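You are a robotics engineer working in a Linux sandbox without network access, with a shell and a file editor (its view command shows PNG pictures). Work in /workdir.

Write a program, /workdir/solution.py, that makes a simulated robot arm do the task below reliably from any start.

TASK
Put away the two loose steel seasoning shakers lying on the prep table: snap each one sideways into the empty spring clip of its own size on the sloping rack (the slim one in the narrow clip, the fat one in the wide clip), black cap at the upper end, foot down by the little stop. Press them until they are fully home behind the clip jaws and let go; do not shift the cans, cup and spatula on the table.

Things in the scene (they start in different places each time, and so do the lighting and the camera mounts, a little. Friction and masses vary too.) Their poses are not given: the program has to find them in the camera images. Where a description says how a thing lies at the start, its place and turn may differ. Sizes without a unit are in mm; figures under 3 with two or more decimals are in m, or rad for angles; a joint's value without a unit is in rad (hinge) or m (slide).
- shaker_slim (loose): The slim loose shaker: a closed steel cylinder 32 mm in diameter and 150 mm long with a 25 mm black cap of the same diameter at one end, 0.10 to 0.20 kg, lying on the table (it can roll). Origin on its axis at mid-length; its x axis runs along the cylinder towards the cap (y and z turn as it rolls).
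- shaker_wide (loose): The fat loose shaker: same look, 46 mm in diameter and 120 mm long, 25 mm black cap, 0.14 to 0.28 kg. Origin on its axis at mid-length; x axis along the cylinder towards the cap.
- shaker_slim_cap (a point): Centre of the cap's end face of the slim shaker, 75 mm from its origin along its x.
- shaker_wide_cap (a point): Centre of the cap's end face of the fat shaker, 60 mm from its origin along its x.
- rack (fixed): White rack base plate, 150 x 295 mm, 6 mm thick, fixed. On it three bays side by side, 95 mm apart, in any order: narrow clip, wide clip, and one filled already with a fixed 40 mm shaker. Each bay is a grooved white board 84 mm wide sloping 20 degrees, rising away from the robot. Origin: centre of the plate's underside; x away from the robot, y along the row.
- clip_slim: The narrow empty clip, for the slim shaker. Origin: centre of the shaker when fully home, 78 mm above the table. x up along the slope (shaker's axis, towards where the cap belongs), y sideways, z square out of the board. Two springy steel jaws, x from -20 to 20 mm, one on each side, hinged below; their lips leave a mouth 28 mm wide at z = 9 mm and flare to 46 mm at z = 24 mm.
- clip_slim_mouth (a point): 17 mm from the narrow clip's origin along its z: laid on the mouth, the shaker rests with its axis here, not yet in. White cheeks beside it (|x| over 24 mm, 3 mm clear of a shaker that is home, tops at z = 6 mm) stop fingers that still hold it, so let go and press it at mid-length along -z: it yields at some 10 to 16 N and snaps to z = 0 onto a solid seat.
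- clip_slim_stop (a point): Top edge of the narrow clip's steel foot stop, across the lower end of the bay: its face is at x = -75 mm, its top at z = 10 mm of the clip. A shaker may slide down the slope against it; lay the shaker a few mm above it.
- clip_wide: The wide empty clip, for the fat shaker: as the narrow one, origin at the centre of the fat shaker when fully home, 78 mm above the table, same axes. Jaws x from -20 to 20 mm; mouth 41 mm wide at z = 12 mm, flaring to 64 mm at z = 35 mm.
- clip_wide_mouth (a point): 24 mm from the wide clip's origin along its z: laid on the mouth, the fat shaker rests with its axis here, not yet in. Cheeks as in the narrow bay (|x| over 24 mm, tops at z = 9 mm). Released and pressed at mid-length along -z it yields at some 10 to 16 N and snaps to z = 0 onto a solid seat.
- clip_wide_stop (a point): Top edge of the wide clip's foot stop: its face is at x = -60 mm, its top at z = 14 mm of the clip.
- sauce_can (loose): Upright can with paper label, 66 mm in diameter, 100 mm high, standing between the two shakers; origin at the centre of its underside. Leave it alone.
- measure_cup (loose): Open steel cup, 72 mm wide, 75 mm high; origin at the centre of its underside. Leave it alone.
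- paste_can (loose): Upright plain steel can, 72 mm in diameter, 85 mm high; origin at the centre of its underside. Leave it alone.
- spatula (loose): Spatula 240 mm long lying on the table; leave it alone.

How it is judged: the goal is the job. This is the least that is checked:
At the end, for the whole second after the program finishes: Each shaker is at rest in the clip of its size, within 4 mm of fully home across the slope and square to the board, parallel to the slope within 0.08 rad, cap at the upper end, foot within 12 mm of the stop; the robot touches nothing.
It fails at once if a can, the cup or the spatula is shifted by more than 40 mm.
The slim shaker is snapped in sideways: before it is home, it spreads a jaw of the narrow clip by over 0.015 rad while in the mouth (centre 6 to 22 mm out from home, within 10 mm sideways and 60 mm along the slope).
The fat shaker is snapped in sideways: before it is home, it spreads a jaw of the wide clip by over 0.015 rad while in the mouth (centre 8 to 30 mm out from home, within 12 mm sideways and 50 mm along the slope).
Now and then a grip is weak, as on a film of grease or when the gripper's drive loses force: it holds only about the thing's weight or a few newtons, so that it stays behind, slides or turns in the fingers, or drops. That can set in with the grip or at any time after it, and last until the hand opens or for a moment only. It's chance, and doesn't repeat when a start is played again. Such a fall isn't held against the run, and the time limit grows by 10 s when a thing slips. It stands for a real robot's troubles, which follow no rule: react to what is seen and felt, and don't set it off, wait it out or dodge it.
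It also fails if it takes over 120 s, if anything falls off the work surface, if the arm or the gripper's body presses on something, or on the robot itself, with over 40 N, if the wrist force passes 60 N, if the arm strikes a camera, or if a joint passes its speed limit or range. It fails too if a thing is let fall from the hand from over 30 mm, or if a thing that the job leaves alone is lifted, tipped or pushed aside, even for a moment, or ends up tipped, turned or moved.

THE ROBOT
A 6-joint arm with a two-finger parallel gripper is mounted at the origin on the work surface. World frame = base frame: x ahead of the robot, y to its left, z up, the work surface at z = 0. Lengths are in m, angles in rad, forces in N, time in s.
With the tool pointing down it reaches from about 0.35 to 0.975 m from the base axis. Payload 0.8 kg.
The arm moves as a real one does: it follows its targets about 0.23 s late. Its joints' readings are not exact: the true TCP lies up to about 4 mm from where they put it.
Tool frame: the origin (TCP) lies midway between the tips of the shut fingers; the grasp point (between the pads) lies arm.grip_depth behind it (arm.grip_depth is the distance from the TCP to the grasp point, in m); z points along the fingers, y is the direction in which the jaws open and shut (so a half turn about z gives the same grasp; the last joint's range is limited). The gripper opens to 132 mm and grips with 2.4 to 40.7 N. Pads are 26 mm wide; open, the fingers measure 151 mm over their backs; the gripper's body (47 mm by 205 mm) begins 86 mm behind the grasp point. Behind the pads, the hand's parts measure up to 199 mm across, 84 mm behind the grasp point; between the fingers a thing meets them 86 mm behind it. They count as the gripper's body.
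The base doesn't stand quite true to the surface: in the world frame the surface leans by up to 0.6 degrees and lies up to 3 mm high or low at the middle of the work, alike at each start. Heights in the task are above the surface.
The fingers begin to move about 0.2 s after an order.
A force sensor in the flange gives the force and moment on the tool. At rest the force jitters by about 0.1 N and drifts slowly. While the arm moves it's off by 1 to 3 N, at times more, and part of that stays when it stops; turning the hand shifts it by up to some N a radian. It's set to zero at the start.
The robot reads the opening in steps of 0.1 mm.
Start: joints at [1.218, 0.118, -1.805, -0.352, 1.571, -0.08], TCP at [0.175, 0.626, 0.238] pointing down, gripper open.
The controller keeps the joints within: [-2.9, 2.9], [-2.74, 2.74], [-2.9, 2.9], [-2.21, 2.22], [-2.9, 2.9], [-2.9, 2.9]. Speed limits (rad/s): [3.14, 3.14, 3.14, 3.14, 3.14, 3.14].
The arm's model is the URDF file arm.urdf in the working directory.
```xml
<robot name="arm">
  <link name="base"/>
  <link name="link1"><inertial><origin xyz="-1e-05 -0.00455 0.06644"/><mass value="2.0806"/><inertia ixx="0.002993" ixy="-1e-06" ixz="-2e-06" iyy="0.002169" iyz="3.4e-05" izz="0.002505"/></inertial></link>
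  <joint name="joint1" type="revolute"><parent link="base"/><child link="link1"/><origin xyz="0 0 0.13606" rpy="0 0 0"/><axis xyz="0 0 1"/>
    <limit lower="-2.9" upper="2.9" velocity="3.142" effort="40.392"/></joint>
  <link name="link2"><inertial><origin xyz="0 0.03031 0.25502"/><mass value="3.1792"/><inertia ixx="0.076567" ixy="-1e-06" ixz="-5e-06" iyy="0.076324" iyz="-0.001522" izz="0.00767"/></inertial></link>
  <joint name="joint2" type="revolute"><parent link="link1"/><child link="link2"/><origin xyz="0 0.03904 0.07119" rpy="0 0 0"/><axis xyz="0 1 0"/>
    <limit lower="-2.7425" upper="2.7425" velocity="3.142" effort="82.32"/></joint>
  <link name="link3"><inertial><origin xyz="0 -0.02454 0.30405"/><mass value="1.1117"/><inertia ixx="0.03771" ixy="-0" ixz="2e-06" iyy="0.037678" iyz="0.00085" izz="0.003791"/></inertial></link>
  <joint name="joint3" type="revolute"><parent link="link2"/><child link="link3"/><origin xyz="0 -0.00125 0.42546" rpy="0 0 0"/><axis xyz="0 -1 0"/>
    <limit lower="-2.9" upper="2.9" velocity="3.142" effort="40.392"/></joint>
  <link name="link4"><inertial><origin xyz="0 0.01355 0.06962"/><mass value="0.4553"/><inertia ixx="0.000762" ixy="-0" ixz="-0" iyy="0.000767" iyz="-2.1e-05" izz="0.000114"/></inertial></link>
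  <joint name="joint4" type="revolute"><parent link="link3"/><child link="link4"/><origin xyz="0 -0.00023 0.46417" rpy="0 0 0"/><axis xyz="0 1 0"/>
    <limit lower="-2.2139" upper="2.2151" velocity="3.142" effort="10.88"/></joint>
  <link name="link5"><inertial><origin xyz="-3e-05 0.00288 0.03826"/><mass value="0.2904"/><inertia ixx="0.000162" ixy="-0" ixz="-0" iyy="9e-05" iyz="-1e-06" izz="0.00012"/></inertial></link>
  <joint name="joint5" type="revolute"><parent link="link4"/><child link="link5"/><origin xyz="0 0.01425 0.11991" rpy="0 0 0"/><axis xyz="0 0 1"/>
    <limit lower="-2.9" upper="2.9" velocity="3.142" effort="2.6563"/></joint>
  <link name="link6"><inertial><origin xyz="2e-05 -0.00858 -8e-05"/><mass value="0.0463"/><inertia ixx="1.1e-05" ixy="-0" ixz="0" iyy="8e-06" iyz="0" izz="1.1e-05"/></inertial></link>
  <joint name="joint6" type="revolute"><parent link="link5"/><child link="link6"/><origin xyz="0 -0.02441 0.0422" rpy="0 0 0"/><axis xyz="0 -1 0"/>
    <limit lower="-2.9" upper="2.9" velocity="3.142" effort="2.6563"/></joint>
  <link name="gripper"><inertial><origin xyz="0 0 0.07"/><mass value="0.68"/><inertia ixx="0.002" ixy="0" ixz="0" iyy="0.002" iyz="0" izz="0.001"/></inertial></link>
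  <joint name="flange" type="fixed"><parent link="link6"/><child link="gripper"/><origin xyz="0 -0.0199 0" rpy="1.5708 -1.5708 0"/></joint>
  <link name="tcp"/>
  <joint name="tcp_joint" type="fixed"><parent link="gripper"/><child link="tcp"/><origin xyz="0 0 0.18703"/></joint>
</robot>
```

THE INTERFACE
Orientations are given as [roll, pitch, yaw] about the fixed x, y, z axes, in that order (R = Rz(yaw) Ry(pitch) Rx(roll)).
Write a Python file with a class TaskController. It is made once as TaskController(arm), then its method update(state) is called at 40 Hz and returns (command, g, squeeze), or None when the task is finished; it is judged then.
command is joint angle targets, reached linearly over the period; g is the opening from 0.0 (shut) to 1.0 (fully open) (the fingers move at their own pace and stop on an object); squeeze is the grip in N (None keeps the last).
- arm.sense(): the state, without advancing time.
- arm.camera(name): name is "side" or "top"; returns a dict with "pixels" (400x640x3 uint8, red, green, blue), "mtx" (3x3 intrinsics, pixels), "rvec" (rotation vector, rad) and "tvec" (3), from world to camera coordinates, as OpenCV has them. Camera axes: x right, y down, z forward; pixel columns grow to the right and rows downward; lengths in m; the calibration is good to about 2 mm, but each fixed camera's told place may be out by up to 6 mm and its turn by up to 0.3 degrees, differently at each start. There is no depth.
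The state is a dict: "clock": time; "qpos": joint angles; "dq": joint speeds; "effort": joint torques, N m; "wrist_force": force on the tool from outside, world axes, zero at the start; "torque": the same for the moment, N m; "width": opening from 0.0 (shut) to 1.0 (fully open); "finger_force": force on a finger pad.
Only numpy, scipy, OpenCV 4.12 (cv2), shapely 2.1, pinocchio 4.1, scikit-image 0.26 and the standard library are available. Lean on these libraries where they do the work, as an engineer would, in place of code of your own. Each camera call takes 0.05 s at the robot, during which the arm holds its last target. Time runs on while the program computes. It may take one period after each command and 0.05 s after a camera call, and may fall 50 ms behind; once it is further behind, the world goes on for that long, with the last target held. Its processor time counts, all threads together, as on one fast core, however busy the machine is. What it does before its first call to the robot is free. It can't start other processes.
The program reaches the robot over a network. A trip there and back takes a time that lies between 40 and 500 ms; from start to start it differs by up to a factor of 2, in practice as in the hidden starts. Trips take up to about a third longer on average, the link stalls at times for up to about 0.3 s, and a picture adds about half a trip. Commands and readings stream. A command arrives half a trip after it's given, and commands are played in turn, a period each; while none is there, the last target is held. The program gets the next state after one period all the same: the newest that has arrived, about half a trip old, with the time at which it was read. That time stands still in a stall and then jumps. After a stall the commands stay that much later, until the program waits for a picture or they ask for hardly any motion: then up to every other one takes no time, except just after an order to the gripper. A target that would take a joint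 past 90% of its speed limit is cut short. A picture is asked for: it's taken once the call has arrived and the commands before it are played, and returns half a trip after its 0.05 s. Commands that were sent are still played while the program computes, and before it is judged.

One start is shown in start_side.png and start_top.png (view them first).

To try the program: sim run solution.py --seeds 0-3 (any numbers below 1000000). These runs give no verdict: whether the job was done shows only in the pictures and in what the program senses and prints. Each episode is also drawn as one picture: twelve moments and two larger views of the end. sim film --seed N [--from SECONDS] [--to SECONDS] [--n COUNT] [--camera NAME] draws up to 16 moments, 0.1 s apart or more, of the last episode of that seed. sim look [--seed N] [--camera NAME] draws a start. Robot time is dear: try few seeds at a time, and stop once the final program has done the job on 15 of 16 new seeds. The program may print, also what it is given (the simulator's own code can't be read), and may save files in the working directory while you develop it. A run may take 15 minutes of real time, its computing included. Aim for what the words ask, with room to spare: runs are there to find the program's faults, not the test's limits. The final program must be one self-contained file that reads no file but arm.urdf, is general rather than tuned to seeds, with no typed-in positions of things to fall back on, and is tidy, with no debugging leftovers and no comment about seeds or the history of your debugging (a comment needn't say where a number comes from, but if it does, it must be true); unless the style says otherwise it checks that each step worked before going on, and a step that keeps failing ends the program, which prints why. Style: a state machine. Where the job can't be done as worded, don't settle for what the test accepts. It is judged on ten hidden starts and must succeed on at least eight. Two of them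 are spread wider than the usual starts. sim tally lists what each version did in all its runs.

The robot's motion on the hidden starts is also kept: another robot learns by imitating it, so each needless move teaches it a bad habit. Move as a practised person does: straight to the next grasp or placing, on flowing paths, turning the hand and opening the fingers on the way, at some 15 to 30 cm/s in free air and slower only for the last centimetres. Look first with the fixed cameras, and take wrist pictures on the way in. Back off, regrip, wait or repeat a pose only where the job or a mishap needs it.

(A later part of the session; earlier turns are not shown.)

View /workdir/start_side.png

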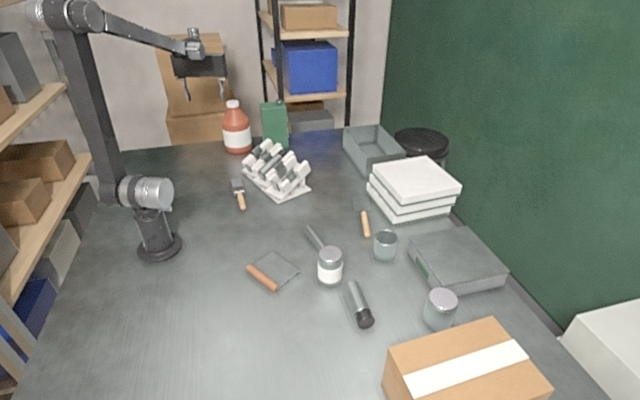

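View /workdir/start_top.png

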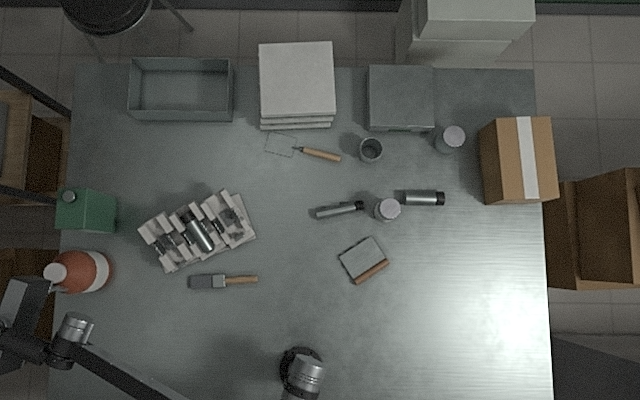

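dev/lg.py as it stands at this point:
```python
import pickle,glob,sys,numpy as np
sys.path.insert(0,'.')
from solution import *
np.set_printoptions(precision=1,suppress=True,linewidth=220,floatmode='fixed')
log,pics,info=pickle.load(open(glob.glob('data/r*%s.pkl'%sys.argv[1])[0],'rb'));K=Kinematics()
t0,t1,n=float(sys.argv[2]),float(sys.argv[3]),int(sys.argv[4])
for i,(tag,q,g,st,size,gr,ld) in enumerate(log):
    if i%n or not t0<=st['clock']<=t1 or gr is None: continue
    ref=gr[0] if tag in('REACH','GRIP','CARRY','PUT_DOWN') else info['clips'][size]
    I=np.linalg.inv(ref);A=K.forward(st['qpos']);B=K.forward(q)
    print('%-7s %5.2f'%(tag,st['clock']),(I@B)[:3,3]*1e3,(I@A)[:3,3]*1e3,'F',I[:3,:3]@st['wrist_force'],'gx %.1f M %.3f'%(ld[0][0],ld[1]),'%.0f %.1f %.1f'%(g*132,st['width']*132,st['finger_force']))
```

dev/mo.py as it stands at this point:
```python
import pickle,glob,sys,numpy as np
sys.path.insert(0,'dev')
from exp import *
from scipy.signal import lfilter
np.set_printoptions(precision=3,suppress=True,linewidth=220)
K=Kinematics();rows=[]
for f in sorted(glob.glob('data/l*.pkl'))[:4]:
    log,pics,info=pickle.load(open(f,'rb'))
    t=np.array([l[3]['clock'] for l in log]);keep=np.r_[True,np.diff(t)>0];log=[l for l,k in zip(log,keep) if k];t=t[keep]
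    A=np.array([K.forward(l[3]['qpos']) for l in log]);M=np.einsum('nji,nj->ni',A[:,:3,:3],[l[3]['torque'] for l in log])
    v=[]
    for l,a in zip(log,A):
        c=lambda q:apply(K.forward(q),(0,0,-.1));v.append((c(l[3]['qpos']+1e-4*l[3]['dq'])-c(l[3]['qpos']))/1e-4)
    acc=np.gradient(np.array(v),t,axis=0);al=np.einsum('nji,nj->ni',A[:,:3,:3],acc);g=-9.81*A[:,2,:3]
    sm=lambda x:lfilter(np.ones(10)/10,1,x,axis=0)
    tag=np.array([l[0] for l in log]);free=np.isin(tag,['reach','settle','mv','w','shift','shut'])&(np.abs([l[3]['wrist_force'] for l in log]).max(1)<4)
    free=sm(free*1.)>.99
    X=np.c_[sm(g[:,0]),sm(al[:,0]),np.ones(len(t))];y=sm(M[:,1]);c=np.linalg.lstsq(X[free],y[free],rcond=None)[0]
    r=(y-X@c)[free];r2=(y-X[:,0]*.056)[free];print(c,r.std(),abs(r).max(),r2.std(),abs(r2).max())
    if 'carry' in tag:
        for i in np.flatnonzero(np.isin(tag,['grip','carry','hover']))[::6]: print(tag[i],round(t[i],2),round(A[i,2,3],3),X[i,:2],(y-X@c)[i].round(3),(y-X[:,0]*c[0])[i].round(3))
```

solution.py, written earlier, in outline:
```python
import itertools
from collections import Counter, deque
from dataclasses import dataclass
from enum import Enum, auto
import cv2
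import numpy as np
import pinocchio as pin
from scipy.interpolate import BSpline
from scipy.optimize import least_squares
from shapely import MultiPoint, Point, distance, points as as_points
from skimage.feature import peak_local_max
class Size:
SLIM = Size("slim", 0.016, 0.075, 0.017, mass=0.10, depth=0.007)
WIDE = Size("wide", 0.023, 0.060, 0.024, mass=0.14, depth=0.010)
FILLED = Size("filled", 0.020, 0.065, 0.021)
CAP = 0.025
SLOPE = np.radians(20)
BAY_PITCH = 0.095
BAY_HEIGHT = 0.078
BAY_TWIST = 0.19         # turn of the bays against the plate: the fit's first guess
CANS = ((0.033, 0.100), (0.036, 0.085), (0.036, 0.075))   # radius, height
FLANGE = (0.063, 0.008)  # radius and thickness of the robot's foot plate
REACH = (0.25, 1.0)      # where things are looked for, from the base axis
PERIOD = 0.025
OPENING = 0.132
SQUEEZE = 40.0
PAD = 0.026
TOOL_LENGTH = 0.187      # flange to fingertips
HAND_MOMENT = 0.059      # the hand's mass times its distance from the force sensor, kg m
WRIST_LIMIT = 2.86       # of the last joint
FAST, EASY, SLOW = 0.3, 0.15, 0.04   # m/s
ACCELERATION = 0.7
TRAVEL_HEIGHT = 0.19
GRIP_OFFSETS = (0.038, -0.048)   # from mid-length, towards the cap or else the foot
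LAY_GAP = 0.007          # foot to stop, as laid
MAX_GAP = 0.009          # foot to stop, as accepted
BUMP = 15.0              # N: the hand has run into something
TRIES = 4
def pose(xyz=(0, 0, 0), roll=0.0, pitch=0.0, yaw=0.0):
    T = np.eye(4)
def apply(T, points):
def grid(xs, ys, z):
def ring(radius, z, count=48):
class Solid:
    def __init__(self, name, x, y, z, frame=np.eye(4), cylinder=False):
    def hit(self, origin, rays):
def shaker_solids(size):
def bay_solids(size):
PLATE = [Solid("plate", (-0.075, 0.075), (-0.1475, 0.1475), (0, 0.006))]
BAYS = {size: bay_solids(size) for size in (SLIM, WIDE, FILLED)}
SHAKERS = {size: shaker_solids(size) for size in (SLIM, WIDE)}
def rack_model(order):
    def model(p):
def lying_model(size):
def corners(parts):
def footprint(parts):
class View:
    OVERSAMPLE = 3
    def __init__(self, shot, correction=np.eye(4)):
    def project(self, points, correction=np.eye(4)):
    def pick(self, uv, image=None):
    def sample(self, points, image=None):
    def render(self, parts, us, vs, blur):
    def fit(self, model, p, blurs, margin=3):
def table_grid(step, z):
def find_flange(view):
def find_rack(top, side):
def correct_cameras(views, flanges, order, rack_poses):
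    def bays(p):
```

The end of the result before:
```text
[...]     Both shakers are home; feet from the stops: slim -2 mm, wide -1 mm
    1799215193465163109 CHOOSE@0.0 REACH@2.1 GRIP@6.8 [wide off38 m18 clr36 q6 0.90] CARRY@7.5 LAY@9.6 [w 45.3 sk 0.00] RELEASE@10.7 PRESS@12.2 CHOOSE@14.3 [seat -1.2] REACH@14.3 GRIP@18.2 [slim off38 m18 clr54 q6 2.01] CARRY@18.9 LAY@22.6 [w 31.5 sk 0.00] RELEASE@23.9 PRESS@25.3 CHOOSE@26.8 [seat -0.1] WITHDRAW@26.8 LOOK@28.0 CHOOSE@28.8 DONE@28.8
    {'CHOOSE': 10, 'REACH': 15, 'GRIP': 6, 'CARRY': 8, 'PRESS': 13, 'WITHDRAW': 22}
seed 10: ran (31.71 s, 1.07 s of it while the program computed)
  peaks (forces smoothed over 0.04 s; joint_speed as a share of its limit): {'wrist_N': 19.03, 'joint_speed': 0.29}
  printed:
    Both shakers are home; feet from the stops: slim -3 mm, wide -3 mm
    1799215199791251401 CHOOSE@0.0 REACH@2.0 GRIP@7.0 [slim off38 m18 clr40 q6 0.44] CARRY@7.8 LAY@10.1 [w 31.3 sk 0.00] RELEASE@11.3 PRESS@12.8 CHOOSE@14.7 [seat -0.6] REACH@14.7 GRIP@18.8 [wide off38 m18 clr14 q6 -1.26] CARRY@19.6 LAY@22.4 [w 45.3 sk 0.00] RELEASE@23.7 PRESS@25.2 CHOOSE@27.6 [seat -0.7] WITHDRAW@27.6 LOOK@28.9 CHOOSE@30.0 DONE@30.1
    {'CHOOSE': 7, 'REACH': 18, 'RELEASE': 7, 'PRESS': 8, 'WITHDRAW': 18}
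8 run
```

```bash
cd /workdir; python dev/lg.py 223715 19 22.5 4; echo; python dev/lg.py 320434 5.9 8 3; echo;  python dev/lg.py 320434 28 39.5 6; echo; python dev/lg.py 770687 6.2 13 5
```

```bash
cd /workdir; sim film --seed 6 --from 29 --to 41 --n 16 --camera side
```

```text
REACH   19.00 [38.0  0.0 -6.2] [42.2  6.8 30.9] F [-5.8  2.4  1.0] gx 0.0 M -0.163 68 68.0 0.0
REACH   19.10 [38.0 -0.0 -7.0] [42.0  4.5 19.3] F [-6.0  2.8  0.2] gx -0.0 M -0.163 68 68.0 0.0
REACH   19.21 [38.0 -0.0 -7.0] [41.8  3.0  9.6] F [-5.3  2.3  0.4] gx -0.0 M -0.163 68 68.0 0.0
REACH   19.31 [38.0 -0.0 -7.0] [41.3  1.9  2.6] F [-5.6  2.9  0.0] gx -0.0 M -0.162 68 68.0 0.0
GRIP    19.40 [38.0 -0.0 -7.0] [40.4  1.1 -1.9] F [-5.5  2.2  0.4] gx 0.0 M -0.162 0 68.0 0.0
GRIP    19.49 [38.0 -0.0 -7.0] [39.3  0.7 -4.4] F [-5.7  2.6  0.3] gx 0.0 M -0.164 0 68.0 0.0
GRIP    19.61 [38.0 -0.0 -7.0] [38.4  0.5 -5.8] F [-5.8  2.4  0.2] gx -0.0 M -0.165 0 68.0 0.0
GRIP    19.70 [38.0 -0.0 -7.0] [38.1  0.3 -6.3] F [-5.2  2.7  0.1] gx -0.0 M -0.167 0 68.0 0.0
GRIP    19.80 [38.0 -0.0 -7.0] [37.8  0.2 -6.6] F [-5.7  2.1  0.3] gx -0.0 M -0.163 0 68.0 0.0
GRIP    19.90 [38.0 -0.0 -7.0] [37.8  0.1 -6.7] F [-5.7  2.0  0.4] gx -0.0 M -0.161 0 59.7 0.0
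GRIP    20.01 [38.0 -0.0 -7.0] [37.8  0.1 -6.9] F [-5.8  2.3  0.3] gx -0.0 M -0.160 0 39.0 0.0
CARRY   20.10 [38.0  0.1 -4.7] [37.8  0.0 -6.9] F [-5.8  1.9  0.2] gx -0.0 M -0.161 0 31.3 40.0
CARRY   20.20 [37.9  0.6  3.7] [37.8  0.1 -6.8] F [-5.7  2.2  0.8] gx -0.0 M -0.161 0 31.3 40.0
CARRY   20.31 [37.9  1.5 18.3] [37.8  0.0 -6.9] F [-5.6  2.1  0.7] gx -0.0 M -0.156 0 31.3 40.0
CARRY   20.41 [37.8  2.3 34.0] [37.8  0.1 -6.9] F [-5.9  2.0  0.8] gx -0.0 M -0.156 0 31.3 40.0
CARRY   20.50 [37.7  3.1 50.4] [37.8 -0.0 -6.9] F [-5.4  2.9  1.2] gx -0.0 M -0.160 0 31.3 40.0
CARRY   20.60 [37.6  3.8 68.0] [38.4 -4.0 -6.7] F [-5.8  2.7 -1.9] gx -0.1 M -0.163 0 31.3 40.0
CARRY   20.70 [37.6  4.3 87.1] [41.0 -5.7  0.9] F [-5.0  2.5 -3.2] gx -0.0 M -0.116 0 31.3 40.0
CARRY   20.79 [ 37.6   4.5 108.3] [40.4 -4.2 14.3] F [-5.3  2.1 -1.8] gx -0.1 M -0.098 0 31.3 40.0
CARRY   20.90 [ 28.6   2.5 129.3] [40.2 -3.0 31.0] F [-5.2  2.6 -2.2] gx -0.0 M -0.076 0 31.3 40.0
CARRY   20.99 [  7.8  -2.7 143.1] [39.5 -2.5 45.7] F [-6.2  2.4 -2.4] gx -0.0 M -0.095 0 31.3 40.0
CARRY   21.11 [ -6.8  -6.7 150.6] [39.8 -1.7 66.3] F [-5.6  2.4 -2.4] gx -0.1 M -0.100 0 31.3 40.0
PUT_DOWN 21.21 [-10.0  -7.3 151.4] [39.8 -1.1 85.8] F [-5.6  2.6 -2.6] gx -0.1 M -0.095 0 31.3 40.0
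PUT_DOWN 21.31 [-13.8  -6.6 149.3] [ 35.3  -1.0 106.2] F [-5.7  2.7 -1.5] gx 0.4 M -0.081 0 31.3 40.0
PUT_DOWN 21.40 [-20.2  -5.4 145.6] [ 22.5  -3.3 122.0] F [-5.5  2.5 -1.8] gx 0.6 M -0.080 0 31.3 40.0
PUT_DOWN 21.50 [-26.5  -4.4 141.7] [  8.0  -7.2 133.6] F [-5.1  0.7 -1.4] gx 0.3 M -0.075 0 31.3 40.0
PUT_DOWN 21.61 [-32.5  -3.4 137.5] [ -8.1 -11.0 140.3] F [-5.8  1.6 -2.0] gx -0.1 M -0.083 0 31.3 40.0
PUT_DOWN 21.70 [-38.3  -2.4 132.8] [-14.5 -10.1 143.7] F [-6.3  2.2 -2.0] gx -0.7 M -0.114 0 31.3 40.0
PUT_DOWN 21.78 [-43.5  -1.5 127.6] [-13.1  -7.9 146.2] F [-5.8  1.3 -2.0] gx -0.5 M -0.083 0 31.3 40.0
PUT_DOWN 21.91 [-47.7  -0.6 121.7] [-14.7  -3.5 146.6] F [-4.6  2.1 -1.0] gx 0.0 M -0.083 0 31.3 40.0
PUT_DOWN 22.00 [-50.0   0.3 114.9] [-22.6  -3.6 142.0] F [-6.3  1.9 -1.3] gx 0.4 M -0.057 0 31.3 40.0
PUT_DOWN 22.10 [-48.8   1.1 108.0] [-32.4  -3.8 136.9] F [-5.4  1.7 -1.3] gx 0.4 M -0.063 0 31.3 40.0
PUT_DOWN 22.19 [-44.5   1.5 102.5] [-40.8  -3.7 132.5] F [-6.6  2.0 -1.8] gx -0.1 M -0.074 0 31.3 40.0
PUT_DOWN 22.30 [-38.9   1.7  98.5] [-49.9  -3.8 126.7] F [-6.3  2.5 -2.2] gx -0.2 M -0.087 0 31.3 40.0
PUT_DOWN 22.41 [-32.9   1.7  95.4] [-51.3  -2.0 120.1] F [-6.9  1.9 -1.5] gx -0.3 M -0.106 0 31.3 40.0
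PUT_DOWN 22.50 [-27.0   1.7  92.3] [-49.7  -0.4 113.9] F [-6.4  2.2 -2.0] gx -0.3 M -0.107 0 31.3 40.0

REACH    5.91 [38.0 -0.0 -7.0] [36.7  3.3  3.1] F [6.3 2.4 0.5] gx 0.1 M 0.185 68 68.3 0.0
REACH    5.98 [38.0 -0.0 -7.0] [37.4  2.6 -0.9] F [6.1 2.1 0.4] gx 0.1 M 0.188 68 68.3 0.0
GRIP     6.06 [38.0 -0.0 -7.0] [37.7  1.8 -3.6] F [6.3 2.1 0.5] gx 0.0 M 0.187 0 68.3 0.0
GRIP     6.12 [38.0 -0.0 -7.0] [37.8  1.3 -4.9] F [6.5 2.6 0.3] gx 0.1 M 0.185 0 68.3 0.0
GRIP     6.19 [38.0 -0.0 -7.0] [37.7  0.9 -5.6] F [6.6 2.5 0.3] gx 0.0 M 0.182 0 68.3 0.0
GRIP     6.28 [38.0 -0.0 -7.0] [37.8  0.4 -6.3] F [6.2 2.5 1.1] gx 0.0 M 0.178 0 68.3 0.0
GRIP     6.33 [38.0 -0.0 -7.0] [37.7  0.2 -6.4] F [6.3 2.4 0.5] gx 0.0 M 0.178 0 68.3 0.0
GRIP     6.42 [38.0 -0.0 -7.0] [37.8  0.0 -6.6] F [6.4 2.3 0.3] gx 0.0 M 0.182 0 68.3 0.0
GRIP     6.51 [38.0 -0.0 -7.0] [37.8 -0.1 -6.8] F [6.3 2.4 0.5] gx 0.0 M 0.185 0 62.6 0.0
GRIP     6.58 [38.0 -0.0 -7.0] [37.9 -0.1 -6.8] F [6.4 2.5 0.4] gx -0.0 M 0.192 0 49.2 0.0
GRIP     6.66 [38.0 -0.0 -7.0] [37.9 -0.1 -6.9] F [6.4 2.5 0.2] gx -0.0 M 0.193 0 34.2 0.0
CARRY    6.72 [37.9  0.0 -4.7] [38.0  0.4 -6.9] F [6.5 2.6 0.5] gx 0.0 M 0.192 0 31.3 39.9
CARRY    6.80 [37.5  0.1  0.9] [38.0  0.4 -6.9] F [6.3 2.7 0.4] gx 0.0 M 0.193 0 31.3 39.9
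CARRY    6.88 [36.9  0.3 10.7] [38.1  0.6 -6.9] F [6.3 2.5 0.7] gx -0.0 M 0.193 0 31.6 16.8
CARRY    6.95 [36.4  0.5 20.4] [38.1  0.5 -6.9] F [6.5 2.6 0.8] gx -0.0 M 0.198 0 31.7 4.4
CARRY    7.03 [36.2  0.5 25.4] [38.1  0.6 -6.9] F [6.5 2.8 0.6] gx -0.0 M 0.201 0 31.7 4.0
PUT_DOWN  7.11 [35.4  0.6 26.4] [38.1  0.5 -6.9] F [6.4 2.6 0.9] gx -0.0 M 0.201 0 31.7 4.0
PUT_DOWN  7.17 [33.0  0.7 27.9] [38.8 -0.0 -7.1] F [5.5 3.1 0.7] gx -0.1 M 0.179 0 31.7 4.0
PUT_DOWN  7.25 [30.7  0.8 29.5] [41.8 -0.9 -5.5] F [ 6.4  2.2 -1.4] gx -0.1 M 0.172 0 31.7 4.0
PUT_DOWN  7.33 [26.5  1.0 32.2] [41.6 -1.0  1.4] F [6.4 2.0 0.6] gx -0.0 M 0.167 0 31.3 3.9
PUT_DOWN  7.40 [21.9  1.2 35.4] [38.3 -0.6 11.6] F [6.8 1.3 6.8] gx 0.3 M 0.188 0 19.4 5.2
PUT_DOWN  7.47 [17.9  1.4 38.1] [37.1 -0.6 18.0] F [5.7 2.9 0.4] gx -0.1 M 0.211 0 4.1 0.0
PUT_DOWN  7.56 [15.9  1.4 39.5] [39.3 -1.1 18.9] F [ 6.9  2.9 -0.8] gx -0.0 M 0.212 0 0.7 0.0
STAND_BACK  7.62 [ -58.8 -390.1   -1.7] [ -83.5 -382.2  -12.0] F [-6.2 -0.7  2.1] gx -0.1 M 0.211 0 0.4 0.0
STAND_BACK  7.69 [ -57.7 -390.1    1.0] [ -79.1 -383.9   -9.6] F [-6.0 -0.2  2.4] gx 0.3 M 0.191 0 0.4 0.0
STAND_BACK  7.78 [ -55.0 -390.3    7.6] [ -73.9 -385.4   -7.3] F [-6.6 -0.0  2.4] gx 0.1 M 0.202 0 0.4 0.0
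STAND_BACK  7.86 [ -50.9 -390.6   17.6] [ -68.6 -387.0   -5.0] F [-6.2 -0.4  2.2] gx 0.0 M 0.203 0 0.4 0.0
STAND_BACK  7.93 [ -46.4 -390.8   28.7] [ -63.6 -388.6   -2.7] F [-6.0 -1.0  2.9] gx -0.0 M 0.203 0 0.4 0.0
STAND_BACK  7.99 [ -41.8 -391.0   40.3] [ -61.2 -389.3   -1.6] F [-6.3 -0.4  2.4] gx -0.1 M 0.203 0 0.4 0.0

CARRY   28.10 [37.9 -0.1 -8.5] [38.8 -0.7 -9.8] F [0.1 0.5 0.5] gx -0.0 M -0.023 0 45.4 39.9
CARRY   28.25 [37.4 -0.9  4.0] [39.0 -0.9 -9.8] F [-0.0  0.9  0.3] gx -0.0 M -0.020 0 45.4 25.6
CARRY   28.40 [36.5 -2.3 27.0] [39.1 -1.0 -9.8] F [0.5 0.8 0.7] gx -0.0 M -0.014 0 45.6 16.8
CARRY   28.55 [35.7 -3.5 51.8] [39.4 -0.4 -9.8] F [-0.2  0.1 -0.4] gx -0.1 M -0.024 0 45.6 16.8
CARRY   28.71 [35.1 -4.4 79.6] [42.8  4.4 -3.9] F [ 0.7  1.1 -3.8] gx -0.2 M -0.002 0 45.3 40.0
CARRY   28.85 [ 35.9  -5.4 111.8] [44.3  4.5 12.0] F [ 0.5  0.6 -2.9] gx -0.1 M 0.095 0 45.3 40.0
CARRY   28.99 [ 58.0 -18.2 138.3] [43.0  2.8 33.7] F [ 0.4  1.9 -2.7] gx -0.1 M 0.104 0 45.3 40.0
CARRY   29.14 [ 92.1 -36.2 152.6] [42.3  1.9 59.4] F [ 0.6  1.1 -3.7] gx -0.2 M 0.099 0 45.3 40.0
CARRY   29.30 [130.6 -53.2 161.3] [41.9  0.2 90.7] F [-0.1  1.9 -2.8] gx -0.3 M 0.098 0 45.3 40.0
CARRY   29.46 [171.8 -67.7 166.9] [ 57.2 -10.4 119.0] F [-0.1  0.6 -1.5] gx -0.9 M 0.070 0 45.3 40.0
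CARRY   29.60 [214.8 -79.0 170.7] [ 86.5 -25.6 134.8] F [-0.5 -0.3 -2.3] gx -0.5 M 0.067 0 45.3 40.0
CARRY   29.76 [259.0 -86.5 173.2] [124.3 -41.8 145.5] F [-0.9 -0.6 -2.9] gx -0.2 M 0.079 0 45.3 40.0
CARRY   29.91 [303.8 -90.2 175.0] [163.1 -56.6 152.5] F [ 0.6 -0.1 -2.1] gx -0.2 M 0.072 0 45.3 40.0
CARRY   30.06 [348.6 -90.2 176.4] [204.4 -69.9 158.9] F [-0.7 -0.2 -2.9] gx -0.3 M 0.069 0 45.3 40.0
CARRY   30.19 [392.9 -86.6 177.1] [242.5 -79.7 164.8] F [ 0.4 -0.0 -3.1] gx -0.5 M 0.063 0 45.3 40.0
CARRY   30.36 [436.1 -79.8 177.0] [291.3 -87.4 171.9] F [-0.8 -0.7 -1.2] gx -0.7 M 0.046 0 45.3 40.0
CARRY   30.50 [477.5 -70.4 175.3] [333.4 -88.3 174.5] F [-2.1 -1.4 -1.9] gx -1.1 M 0.026 0 45.3 40.0
CARRY   30.66 [516.3 -59.5 170.8] [379.9 -85.7 175.7] F [-0.2 -1.7 -2.6] gx -1.5 M 0.004 0 45.3 40.0
CARRY   30.79 [548.0 -52.4 156.5] [418.3 -80.8 175.8] F [-0.9 -1.3 -2.1] gx -1.9 M -0.011 0 45.3 40.0
CARRY   30.96 [554.0 -59.5 130.7] [464.1 -71.8 174.4] F [-2.0 -2.1 -1.7] gx -2.1 M -0.019 0 45.3 40.0
LAY     31.11 [46.2 -0.3 44.7] [ 33.9 -41.6 110.3] F [ 0.8 -2.9 -2.2] gx -2.6 M -0.040 0 45.3 40.0
LAY     31.24 [45.7 -0.2 31.9] [ 41.8 -13.4 101.8] F [ 0.6 -1.7 -1.2] gx -2.8 M -0.061 0 45.3 40.0
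LAY     31.41 [45.4 -0.1 23.3] [44.2 -1.7 79.8] F [ 0.5 -1.8 -1.2] gx -3.0 M -0.069 0 45.3 40.0
LAY     31.55 [45.1 -0.0 17.6] [44.6  2.4 60.0] F [-0.9 -2.1 -2.2] gx -3.2 M -0.070 0 45.3 40.0
LAY     31.69 [45.0  0.0 15.0] [43.2  2.7 43.5] F [ 0.3 -1.6 -1.7] gx -3.2 M -0.076 0 45.3 40.0
LAY     31.86 [45.0  0.0 15.0] [42.1  2.7 29.4] F [ 0.8 -2.6 -0.8] gx -3.3 M -0.071 0 45.3 40.0
LAY     32.00 [44.6  0.4 16.9] [43.4  1.5 23.0] F [ 0.4 -2.1  4.8] gx -3.4 M -0.361 0 45.3 40.0
LAY     32.15 [42.5  2.0 25.1] [43.3 -2.2 17.4] F [ 2.2 -2.4 -1.6] gx -3.3 M -0.249 0 45.3 40.0
PUT_DOWN 32.29 [560.4 -64.2  98.6] [559.9 -71.7  84.2] F [-1.5 -2.2 -0.3] gx -3.4 M 0.143 0 45.3 40.0
PUT_DOWN 32.46 [556.9 -59.7 117.7] [559.7 -71.5  84.9] F [-0.3 -3.3 -0.8] gx -3.3 M 0.115 0 45.3 40.0
PUT_DOWN 32.60 [552.4 -53.7 141.4] [560.9 -68.7  89.8] F [-1.5 -1.7 -1.4] gx -3.3 M 0.069 0 45.3 40.0
PUT_DOWN 32.76 [547.0 -46.3 169.0] [561.4 -66.5 100.7] F [-1.4 -2.2 -1.9] gx -3.3 M -0.055 0 45.3 40.0
PUT_DOWN 32.91 [526.2 -48.0 194.2] [559.0 -61.1 117.1] F [-0.4 -2.2 -2.1] gx -3.3 M -0.054 0 45.3 40.0
PUT_DOWN 33.05 [490.5 -62.1 205.2] [556.3 -55.4 138.3] F [-0.7 -2.3 -0.9] gx -3.4 M -0.056 0 45.3 40.0
PUT_DOWN 33.20 [451.5 -76.3 211.9] [550.7 -46.8 161.0] F [-1.1 -1.8 -0.6] gx -3.2 M -0.056 0 45.3 40.0
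PUT_DOWN 33.36 [410.3 -88.6 216.5] [539.9 -40.4 180.7] F [ 0.7 -0.7 -2.0] gx -3.2 M -0.053 0 45.3 40.0
PUT_DOWN 33.49 [367.5 -98.3 220.0] [507.4 -52.4 193.6] F [-0.7 -1.8 -1.0] gx -3.1 M -0.061 0 45.3 40.0
PUT_DOWN 33.63 [ 323.5 -104.9  222.6] [477.3 -63.5 202.0] F [ 0.0 -0.6 -1.7] gx -2.8 M -0.048 0 45.3 40.0
PUT_DOWN 33.80 [ 278.8 -108.1  224.7] [432.3 -78.4 208.3] F [ 0.8 -2.6 -1.6] gx -2.5 M -0.026 0 45.3 40.0
PUT_DOWN 33.95 [ 233.9 -107.7  226.4] [389.7 -89.5 212.2] F [-0.7 -2.2 -1.0] gx -2.2 M -0.013 0 45.3 40.0
PUT_DOWN 34.11 [ 189.1 -103.7  227.5] [346.6 -97.7 216.1] F [-0.1 -1.6 -2.2] gx -1.9 M 0.001 0 45.3 40.0
PUT_DOWN 34.26 [145.1 -95.9 227.9] [ 302.4 -102.6  220.8] F [-0.8 -1.9 -2.8] gx -1.5 M 0.024 0 45.3 40.0
PUT_DOWN 34.39 [102.2 -84.8 227.3] [ 263.4 -104.2  223.3] F [ 0.9 -1.6 -1.8] gx -1.2 M 0.041 0 45.3 40.0
PUT_DOWN 34.54 [ 61.0 -70.5 225.1] [ 218.9 -102.4  224.6] F [ 1.4 -1.6 -2.6] gx -0.9 M 0.054 0 45.3 40.0
PUT_DOWN 34.71 [ 22.2 -53.8 220.9] [169.9 -96.3 225.3] F [ 0.7 -0.6 -2.2] gx -0.7 M 0.065 0 45.3 40.0
PUT_DOWN 34.85 [-13.3 -35.6 213.4] [129.2 -87.8 224.8] F [ 0.4 -0.8 -2.3] gx -0.4 M 0.078 0 45.3 40.0
PUT_DOWN 35.01 [-43.9 -17.6 200.3] [ 85.3 -74.9 223.1] F [ 0.6  0.0 -1.3] gx -0.3 M 0.088 0 45.3 40.0
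PUT_DOWN 35.15 [-63.0  -5.6 176.6] [ 48.0 -60.9 219.6] F [ 0.8 -0.8 -2.0] gx -0.2 M 0.093 0 45.3 40.0
PUT_DOWN 35.30 [-63.5  -4.6 149.8] [ 11.3 -44.3 213.1] F [ 1.4 -0.1 -2.2] gx -0.2 M 0.094 0 45.3 40.0
PUT_DOWN 35.46 [-59.9  -3.8 128.6] [-23.4 -25.7 200.8] F [ 0.8  0.7 -2.7] gx -0.2 M 0.097 0 45.3 40.0
PUT_DOWN 35.61 [-54.3  -3.0 112.3] [-55.6 -12.2 188.2] F [-1.9  1.5 -1.1] gx -0.5 M 0.072 0 45.3 40.0
PUT_DOWN 35.76 [-47.4  -2.3  99.8] [-55.1 -11.1 161.8] F [ 0.9  0.1 -3.1] gx -0.9 M 0.065 0 45.3 40.0
PUT_DOWN 35.91 [-39.6  -1.8  90.5] [-56.6  -8.5 141.2] F [-0.1  0.3 -2.3] gx -0.1 M 0.090 0 45.3 40.0
PUT_DOWN 36.05 [-31.2  -1.5  83.7] [-53.6  -6.5 123.9] F [ 0.3  1.2 -2.4] gx -0.2 M 0.084 0 45.3 40.0
PUT_DOWN 36.19 [-22.3  -1.5  78.7] [-49.9  -3.7 108.7] F [-0.0  0.9 -1.8] gx -0.1 M 0.086 0 45.3 40.0
PUT_DOWN 36.36 [-13.7  -1.4  73.9] [-41.6  -2.5  94.9] F [ 0.3  0.5 -2.6] gx -0.1 M 0.087 0 45.3 40.0
PUT_DOWN 36.49 [-5.6 -1.3 68.7] [-34.1  -2.2  87.5] F [-0.1  0.6 -2.6] gx -0.0 M 0.090 0 45.3 40.0
PUT_DOWN 36.65 [ 2.0 -1.2 63.1] [-25.1  -2.0  81.0] F [ 0.0  0.3 -2.4] gx -0.0 M 0.089 0 45.3 40.0
PUT_DOWN 36.81 [ 9.0 -1.0 57.1] [-15.9  -1.7  74.9] F [-0.4  1.1 -2.2] gx -0.0 M 0.092 0 45.3 40.0
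PUT_DOWN 36.96 [15.4 -0.9 50.6] [-7.7 -1.6 69.8] F [ 0.4  0.9 -2.4] gx 0.0 M 0.094 0 45.3 40.0
PUT_DOWN 37.11 [21.1 -0.8 43.6] [-0.3 -1.6 65.1] F [-0.4  1.2 -1.9] gx 0.0 M 0.094 0 45.3 40.0
PUT_DOWN 37.24 [26.0 -0.8 36.1] [ 6.1 -1.4 59.8] F [-0.0  0.6 -2.4] gx 0.0 M 0.093 0 45.3 40.0
PUT_DOWN 37.41 [30.1 -0.7 28.3] [13.5 -1.2 52.5] F [-0.0  1.0 -2.1] gx 0.0 M 0.093 0 45.3 40.0
PUT_DOWN 37.56 [33.3 -0.6 20.3] [19.3 -1.1 45.5] F [ 0.2  1.3 -2.1] gx 0.0 M 0.092 0 45.3 40.0
PUT_DOWN 37.71 [35.6 -0.5 12.5] [24.4 -1.0 38.0] F [-0.1  1.1 -1.9] gx 0.0 M 0.093 0 45.3 40.0
PUT_DOWN 37.86 [37.1 -0.3  5.1] [28.7 -0.9 30.3] F [ 0.1  0.2 -1.9] gx 0.0 M 0.095 0 45.3 40.0
PUT_DOWN 38.01 [37.8 -0.1 -1.7] [32.1 -0.9 22.4] F [ 0.2  0.8 -2.0] gx 0.0 M 0.094 0 45.3 40.0
PUT_DOWN 38.14 [38.0  0.0 -6.0] [34.4 -0.8 15.5] F [ 0.7  1.2 -2.5] gx 0.0 M 0.096 0 45.3 40.0
PUT_DOWN 38.31 [38.0  0.0 -6.0] [36.3 -0.5  7.3] F [ 0.6  0.6 -2.3] gx 0.0 M 0.098 0 45.3 40.0
PUT_DOWN 38.43 [38.0  0.0 -6.0] [37.2 -0.4  1.5] F [-0.1  1.1 -1.4] gx 0.0 M 0.094 0 45.3 40.0
PUT_DOWN 38.59 [38.0  0.0 -6.0] [37.8  0.1 -3.8] F [ 0.2  1.0 -2.7] gx 0.0 M 0.098 82 45.3 40.0
PUT_DOWN 38.75 [38.0  0.0 -6.0] [37.7 -0.2 -5.2] F [-0.0  0.6 -2.0] gx 0.0 M 0.095 82 45.3 40.0
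PUT_DOWN 38.91 [38.0  0.0 -6.0] [37.8 -0.1 -5.7] F [ 0.5  0.7 -2.4] gx 0.0 M 0.095 82 45.3 40.0
PUT_DOWN 39.05 [38.0  0.0 -6.0] [35.3 -1.2 -3.9] F [0.9 1.1 0.7] gx 0.2 M 0.072 82 53.6 0.0
STAND_BACK 39.21 [-329.8 -383.3   55.9] [-330.5 -384.9   56.6] F [-0.5  0.9  0.7] gx 0.1 M 0.015 82 79.2 0.0
STAND_BACK 39.36 [-326.1 -384.0   65.2] [-330.1 -383.7   55.7] F [-0.9  1.0 -0.3] gx 0.1 M -0.007 82 81.8 0.0

REACH    6.28 [38.0 -0.0 -7.0] [40.2  3.6  1.7] F [ 3.3 -3.1  1.0] gx 0.1 M 0.099 68 68.0 0.0
GRIP     6.40 [38.0 -0.0 -7.0] [39.3  1.8 -3.5] F [ 3.5 -2.5  0.3] gx 0.0 M 0.101 0 68.0 0.0
GRIP     6.53 [38.0 -0.0 -7.0] [38.4  0.9 -5.7] F [ 3.8 -2.8  0.6] gx -0.0 M 0.100 0 68.0 0.0
GRIP     6.66 [38.0 -0.0 -7.0] [38.0  0.3 -6.4] F [ 3.2 -2.1  0.7] gx -0.0 M 0.101 0 68.0 0.0
GRIP     6.78 [38.0 -0.0 -7.0] [37.8  0.1 -6.7] F [ 3.8 -2.5  0.4] gx -0.0 M 0.099 0 68.0 0.0
GRIP     6.91 [38.0 -0.0 -7.0] [37.8 -0.0 -6.9] F [ 3.4 -2.6  0.5] gx -0.0 M 0.097 0 50.7 0.0
CARRY    7.03 [38.0  0.1 -6.2] [38.1  0.5 -6.7] F [ 3.4 -2.7  0.9] gx -0.0 M 0.099 0 31.6 39.2
CARRY    7.15 [37.7  0.5  0.9] [38.1  0.5 -6.6] F [ 4.0 -2.7  0.8] gx -0.0 M 0.102 0 31.6 39.2
CARRY    7.26 [37.1  1.6 17.7] [38.0  0.3 -6.7] F [ 3.8 -2.8  0.6] gx -0.0 M 0.105 0 31.7 8.8
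CARRY    7.40 [37.0  1.9 25.9] [38.0  0.3 -6.8] F [ 3.4 -2.6  0.7] gx 0.0 M 0.105 0 31.7 8.1
PUT_DOWN  7.53 [33.9  2.5 28.0] [39.0 -2.1 -6.8] F [ 3.5 -2.3 -0.7] gx -0.1 M 0.089 0 31.7 8.1
PUT_DOWN  7.66 [28.9  3.3 31.7] [40.9 -3.5  1.8] F [ 2.9 -2.7 -1.5] gx -0.0 M 0.099 0 31.3 40.0
PUT_DOWN  7.78 [21.4  4.4 37.2] [40.1 -2.8 12.3] F [ 3.4 -2.4 -1.1] gx 0.1 M 0.130 0 31.3 40.0
PUT_DOWN  7.90 [13.9  5.2 42.8] [37.2 -0.0 21.3] F [ 3.6 -2.9 -1.4] gx 0.0 M 0.134 0 31.3 40.0
PUT_DOWN  8.03 [ 6.5  5.8 48.5] [33.4  1.2 26.5] F [ 4.2 -2.3 -0.7] gx 0.1 M 0.138 0 31.3 40.0
PUT_DOWN  8.14 [-0.8  6.2 54.3] [27.6  2.6 31.6] F [ 3.7 -2.9 -1.1] gx 0.1 M 0.143 0 31.3 40.0
PUT_DOWN  8.27 [-8.1  6.4 60.2] [20.5  4.0 37.3] F [ 4.0 -2.4 -0.9] gx 0.1 M 0.144 0 31.3 40.0
PUT_DOWN  8.38 [-15.2   6.4  66.2] [13.8  4.9 42.6] F [ 3.7 -2.7 -1.6] gx 0.0 M 0.143 0 31.3 40.0
PUT_DOWN  8.52 [-22.2   6.2  72.3] [ 5.9  5.6 48.7] F [ 3.8 -2.8 -0.9] gx 0.0 M 0.143 0 31.3 40.0
PUT_DOWN  8.65 [-29.0   5.7  78.5] [-1.8  6.0 54.9] F [ 3.4 -2.7 -1.2] gx -0.0 M 0.143 0 31.3 40.0
PUT_DOWN  8.78 [-35.5   5.1  84.9] [-9.0  6.2 60.9] F [ 4.1 -2.5 -0.9] gx -0.0 M 0.142 0 31.3 40.0
PUT_DOWN  8.90 [-41.6   4.1  91.7] [-15.8   6.2  66.7] F [ 4.0 -2.6 -1.3] gx -0.0 M 0.143 0 31.3 40.0
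PUT_DOWN  9.02 [-45.5   2.5  99.2] [-22.2   5.9  72.2] F [ 3.4 -3.1 -1.0] gx -0.0 M 0.141 0 31.3 40.0
PUT_DOWN  9.15 [-37.5   2.0  97.6] [-29.4   5.5  78.9] F [ 3.5 -2.1 -1.5] gx -0.0 M 0.141 0 31.3 40.0
PUT_DOWN  9.28 [-29.9   2.0  93.9] [-36.2   4.7  85.8] F [ 3.7 -2.2 -1.6] gx -0.0 M 0.143 0 31.3 40.0
PUT_DOWN  9.40 [-22.7   2.0  90.0] [-41.3   3.6  92.3] F [ 3.5 -2.8 -1.2] gx -0.1 M 0.143 0 31.3 40.0
PUT_DOWN  9.53 [-15.8   1.8  85.8] [-44.0   0.6  97.1] F [ 3.2 -2.9 -1.5] gx -0.1 M 0.140 0 31.3 40.0
PUT_DOWN  9.66 [-9.2  1.7 81.4] [-45.0   0.8 100.9] F [ 1.9 -3.1 -0.3] gx -0.4 M 0.145 0 31.3 40.0
PUT_DOWN  9.76 [-2.9  1.6 76.7] [-33.3   3.9  97.4] F [ 3.6 -2.2 -1.2] gx -0.4 M 0.162 0 31.3 40.0
PUT_DOWN  9.91 [ 3.0  1.4 71.8] [-20.5   4.4  90.3] F [ 3.3 -2.4 -0.6] gx 0.2 M 0.143 0 31.3 40.0
PUT_DOWN 10.03 [ 8.5  1.3 66.5] [-12.4   4.7  85.7] F [ 3.8 -2.9 -1.1] gx 0.1 M 0.136 0 31.3 40.0
PUT_DOWN 10.15 [13.6  1.2 61.0] [-6.3  3.9 81.1] F [ 4.0 -2.5 -1.4] gx 0.1 M 0.140 0 31.3 40.0
PUT_DOWN 10.28 [18.3  1.1 55.1] [-1.3  2.8 76.5] F [ 3.1 -2.6 -1.1] gx 0.0 M 0.140 0 31.3 40.0
PUT_DOWN 10.41 [22.5  1.1 48.9] [ 4.0  2.2 72.2] F [ 3.6 -2.8 -0.5] gx -0.0 M 0.136 0 31.3 40.0
PUT_DOWN 10.52 [26.2  1.1 42.4] [ 8.1  2.2 69.2] F [ 3.5 -2.8 -0.5] gx 0.0 M 0.138 0 31.3 40.0
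PUT_DOWN 10.66 [29.5  1.0 35.8] [13.7  1.9 62.5] F [ 3.3 -2.9 -0.2] gx 0.0 M 0.135 0 31.3 40.0
PUT_DOWN 10.78 [32.2  0.9 29.2] [18.4  1.4 55.3] F [ 3.9 -2.9 -0.7] gx 0.0 M 0.137 0 31.3 40.0
PUT_DOWN 10.89 [34.3  0.8 22.6] [22.0  1.3 49.4] F [ 3.3 -3.2 -0.8] gx 0.1 M 0.140 0 31.3 40.0
PUT_DOWN 11.03 [35.8  0.6 16.3] [26.1  1.2 42.0] F [ 2.8 -2.4 -0.9] gx 0.0 M 0.138 0 31.3 40.0
PUT_DOWN 11.15 [36.9  0.4 10.2] [29.3  1.2 35.3] F [ 3.6 -2.9 -0.8] gx 0.0 M 0.139 0 31.3 40.0
PUT_DOWN 11.28 [37.6  0.3  4.4] [32.1  1.0 28.2] F [ 3.7 -2.5 -0.8] gx 0.0 M 0.143 0 31.3 40.0
PUT_DOWN 11.37 [37.9  0.1 -1.0] [33.5  1.0 23.9] F [ 3.5 -2.9 -1.2] gx 0.0 M 0.142 0 31.3 40.0
PUT_DOWN 11.37 [38.0 -0.0 -3.0] [33.5  1.0 23.9] F [ 3.5 -2.9 -1.2] gx 0.0 M 0.142 0 31.3 40.0
PUT_DOWN 11.65 [38.0 -0.0 -3.0] [36.8  0.4 10.1] F [ 3.2 -2.8 -1.0] gx 0.0 M 0.142 0 31.3 40.0
PUT_DOWN 11.78 [38.0 -0.0 -3.0] [37.2  0.3  7.1] F [ 3.5 -2.6 -1.2] gx 0.0 M 0.140 0 31.3 40.0
PUT_DOWN 11.90 [38.0 -0.0 -3.0] [37.1  0.8  5.7] F [ 3.0 -3.3 -0.5] gx 0.0 M 0.140 0 31.3 40.0
PUT_DOWN 12.03 [38.0 -0.0 -3.0] [37.6  0.3  1.8] F [ 3.3 -2.5 -0.6] gx -0.0 M 0.140 0 31.3 40.0
PUT_DOWN 12.14 [38.0 -0.0 -3.0] [37.9 -0.1 -1.1] F [ 3.5 -2.9 -1.0] gx -0.0 M 0.142 68 31.3 40.0
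PUT_DOWN 12.28 [38.0 -0.0 -3.0] [37.9  0.1 -2.3] F [ 3.5 -2.0 -0.9] gx 0.0 M 0.143 68 31.3 40.0
PUT_DOWN 12.40 [38.0 -0.0 -3.0] [37.9  0.1 -2.7] F [ 3.6 -2.6 -0.7] gx 0.0 M 0.140 68 31.3 40.0
PUT_DOWN 12.53 [38.0 -0.0 -3.0] [37.3  0.3 -2.4] F [ 3.7 -2.7  0.4] gx 0.1 M 0.135 68 35.8 0.0
PUT_DOWN 12.66 [38.0 -0.0 -3.0] [37.1  0.2 -2.5] F [ 3.3 -3.0 -0.1] gx 0.0 M 0.113 68 58.5 0.0
STAND_BACK 12.78 [-166.1 -160.1   -6.3] [-165.2 -160.3   -7.8] F [-3.5  1.0  1.9] gx -0.0 M 0.092 68 67.3 0.0
STAND_BACK 12.90 [-161.4 -160.6    4.5] [-166.0 -160.0   -8.1] F [-4.0  1.2  1.5] gx 0.0 M 0.091 68 68.0 0.0
```

```text
picture: /workdir/pics/part_0_6.png
```

```bash
cd /workdir; cat > dev/mo.py <<'E'
import pickle,glob,sys,numpy as np
sys.path.insert(0,'.')
from solution import *
from scipy.signal import lfilter
np.set_printoptions(precision=3,suppress=True,linewidth=220)
K=Kinematics();XX=[];YY=[]
for f in sorted(glob.glob('data/r*.pkl')):
    log,pics,info=pickle.load(open(f,'rb'))
    t=np.array([l[3]['clock'] for l in log]);keep=np.r_[True,np.diff(t)>0];log=[l for l,k in zip(log,keep) if k];t=t[keep]
    A=np.array([K.forward(l[3]['qpos']) for l in log]);F=np.einsum('nji,nj->ni',A[:,:3,:3],[l[3]['wrist_force'] for l in log])
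    sm=lambda x:lfilter(np.ones(10)/10,1,x,axis=0)
    tag=np.array([l[0] for l in log]);free=np.isin(tag,['REACH','STAND_BACK'])&np.array([l[3]['finger_force']==0 for l in log])&np.array([l[3]['width']>.3 for l in log])
    free=lfilter(np.ones(16)/16,1,free*1.)>.99
    q=np.array([l[3]['qpos'] for l in log]);felt=np.array([l[6][0] for l in log]);y=np.array([l[6][1] for l in log])
    X=np.c_[sm(F),felt[:,0],np.ones(len(t))][free];y=y[free];c=np.linalg.lstsq(X,y,rcond=None)[0]
    X2=np.c_[sm(q[:,5]-q[0,5]),felt[:,0],np.ones(len(t))][free];c2=np.linalg.lstsq(X2,y,rcond=None)[0];cf=np.linalg.lstsq(X2,X[:,0],rcond=None)[0]
    print(f[-10:-4],'sd %.3f'%y.std(),c,'%.3f'%(y-X@c).std(),'| q6',c2,'%.3f'%(y-X2@c2).std(),'Fx/q6 %.2f'%cf[0],'q6 range',q[free,5].min().round(1),q[free,5].max().round(1));XX.append(X);YY.append(y)
X=np.vstack(XX);y=np.concatenate(YY);c=np.linalg.lstsq(X,y,rcond=None)[0];print(c,(y-X@c).std())
E
python dev/mo.py
```

```text
121289 sd 0.020 [ 0.017  0.006 -0.011  0.004 -0.005] 0.006 | q6 [0.011 0.006 0.013] 0.015 Fx/q6 0.38 q6 range -2.3 1.2
618327 sd 0.011 [ 0.005  0.003 -0.006 -0.001 -0.008] 0.005 | q6 [-0.01   0.009 -0.016] 0.005 Fx/q6 -3.53 q6 range -1.3 0.8
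921011 sd 0.165 [ 0.035 -0.002 -0.008 -0.007 -0.007] 0.012 | q6 [ 0.289 -0.08   0.038] 0.083 Fx/q6 8.20 q6 range -0.1 1.6
661417 sd 0.009 [-0.004  0.005 -0.002 -0.004 -0.007] 0.005 | q6 [ 0.002 -0.01  -0.001] 0.008 Fx/q6 0.51 q6 range -0.4 2.9
007728 sd 0.047 [ 0.051 -0.003  0.006  0.002 -0.006] 0.016 | q6 [0.024 0.015 0.048] 0.044 Fx/q6 0.40 q6 range -1.9 -0.1
320434 sd 0.089 [ 0.032 -0.001  0.01   0.001 -0.009] 0.012 | q6 [0.037 0.009 0.074] 0.040 Fx/q6 1.18 q6 range -2.2 2.9
663508 sd 0.009 [-0.004  0.005 -0.003 -0.003 -0.008] 0.005 | q6 [ 0.002 -0.01  -0.002] 0.008 Fx/q6 0.52 q6 range -0.4 2.9
223715 sd 0.059 [ 0.026 -0.     0.    -0.01  -0.016] 0.011 | q6 [-0.102 -0.005  0.022] 0.014 Fx/q6 -3.89 q6 range -0.1 1.7
770687 sd 0.045 [ 0.026  0.004 -0.005 -0.004 -0.013] 0.010 | q6 [ 0.058  0.004 -0.039] 0.016 Fx/q6 2.03 q6 range -0.1 2.4
698019 sd 0.007 [-0.001 -0.001  0.004 -0.002 -0.012] 0.003 | q6 [ 0.009 -0.006 -0.006] 0.003 Fx/q6 -4.57 q6 range -1.1 0.4
163109 sd 0.010 [-0.005  0.003 -0.001  0.003 -0.007] 0.004 | q6 [ 0.    -0.004  0.008] 0.009 Fx/q6 1.67 q6 range -0.1 2.0
251401 sd 0.009 [-0.014 -0.002  0.003 -0.006 -0.017] 0.006 | q6 [ 0.002 -0.001 -0.03 ] 0.009 Fx/q6 0.42 q6 range -1.3 0.4
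[ 0.025  0.003 -0.012 -0.014  0.005] 0.045371924773546186
```

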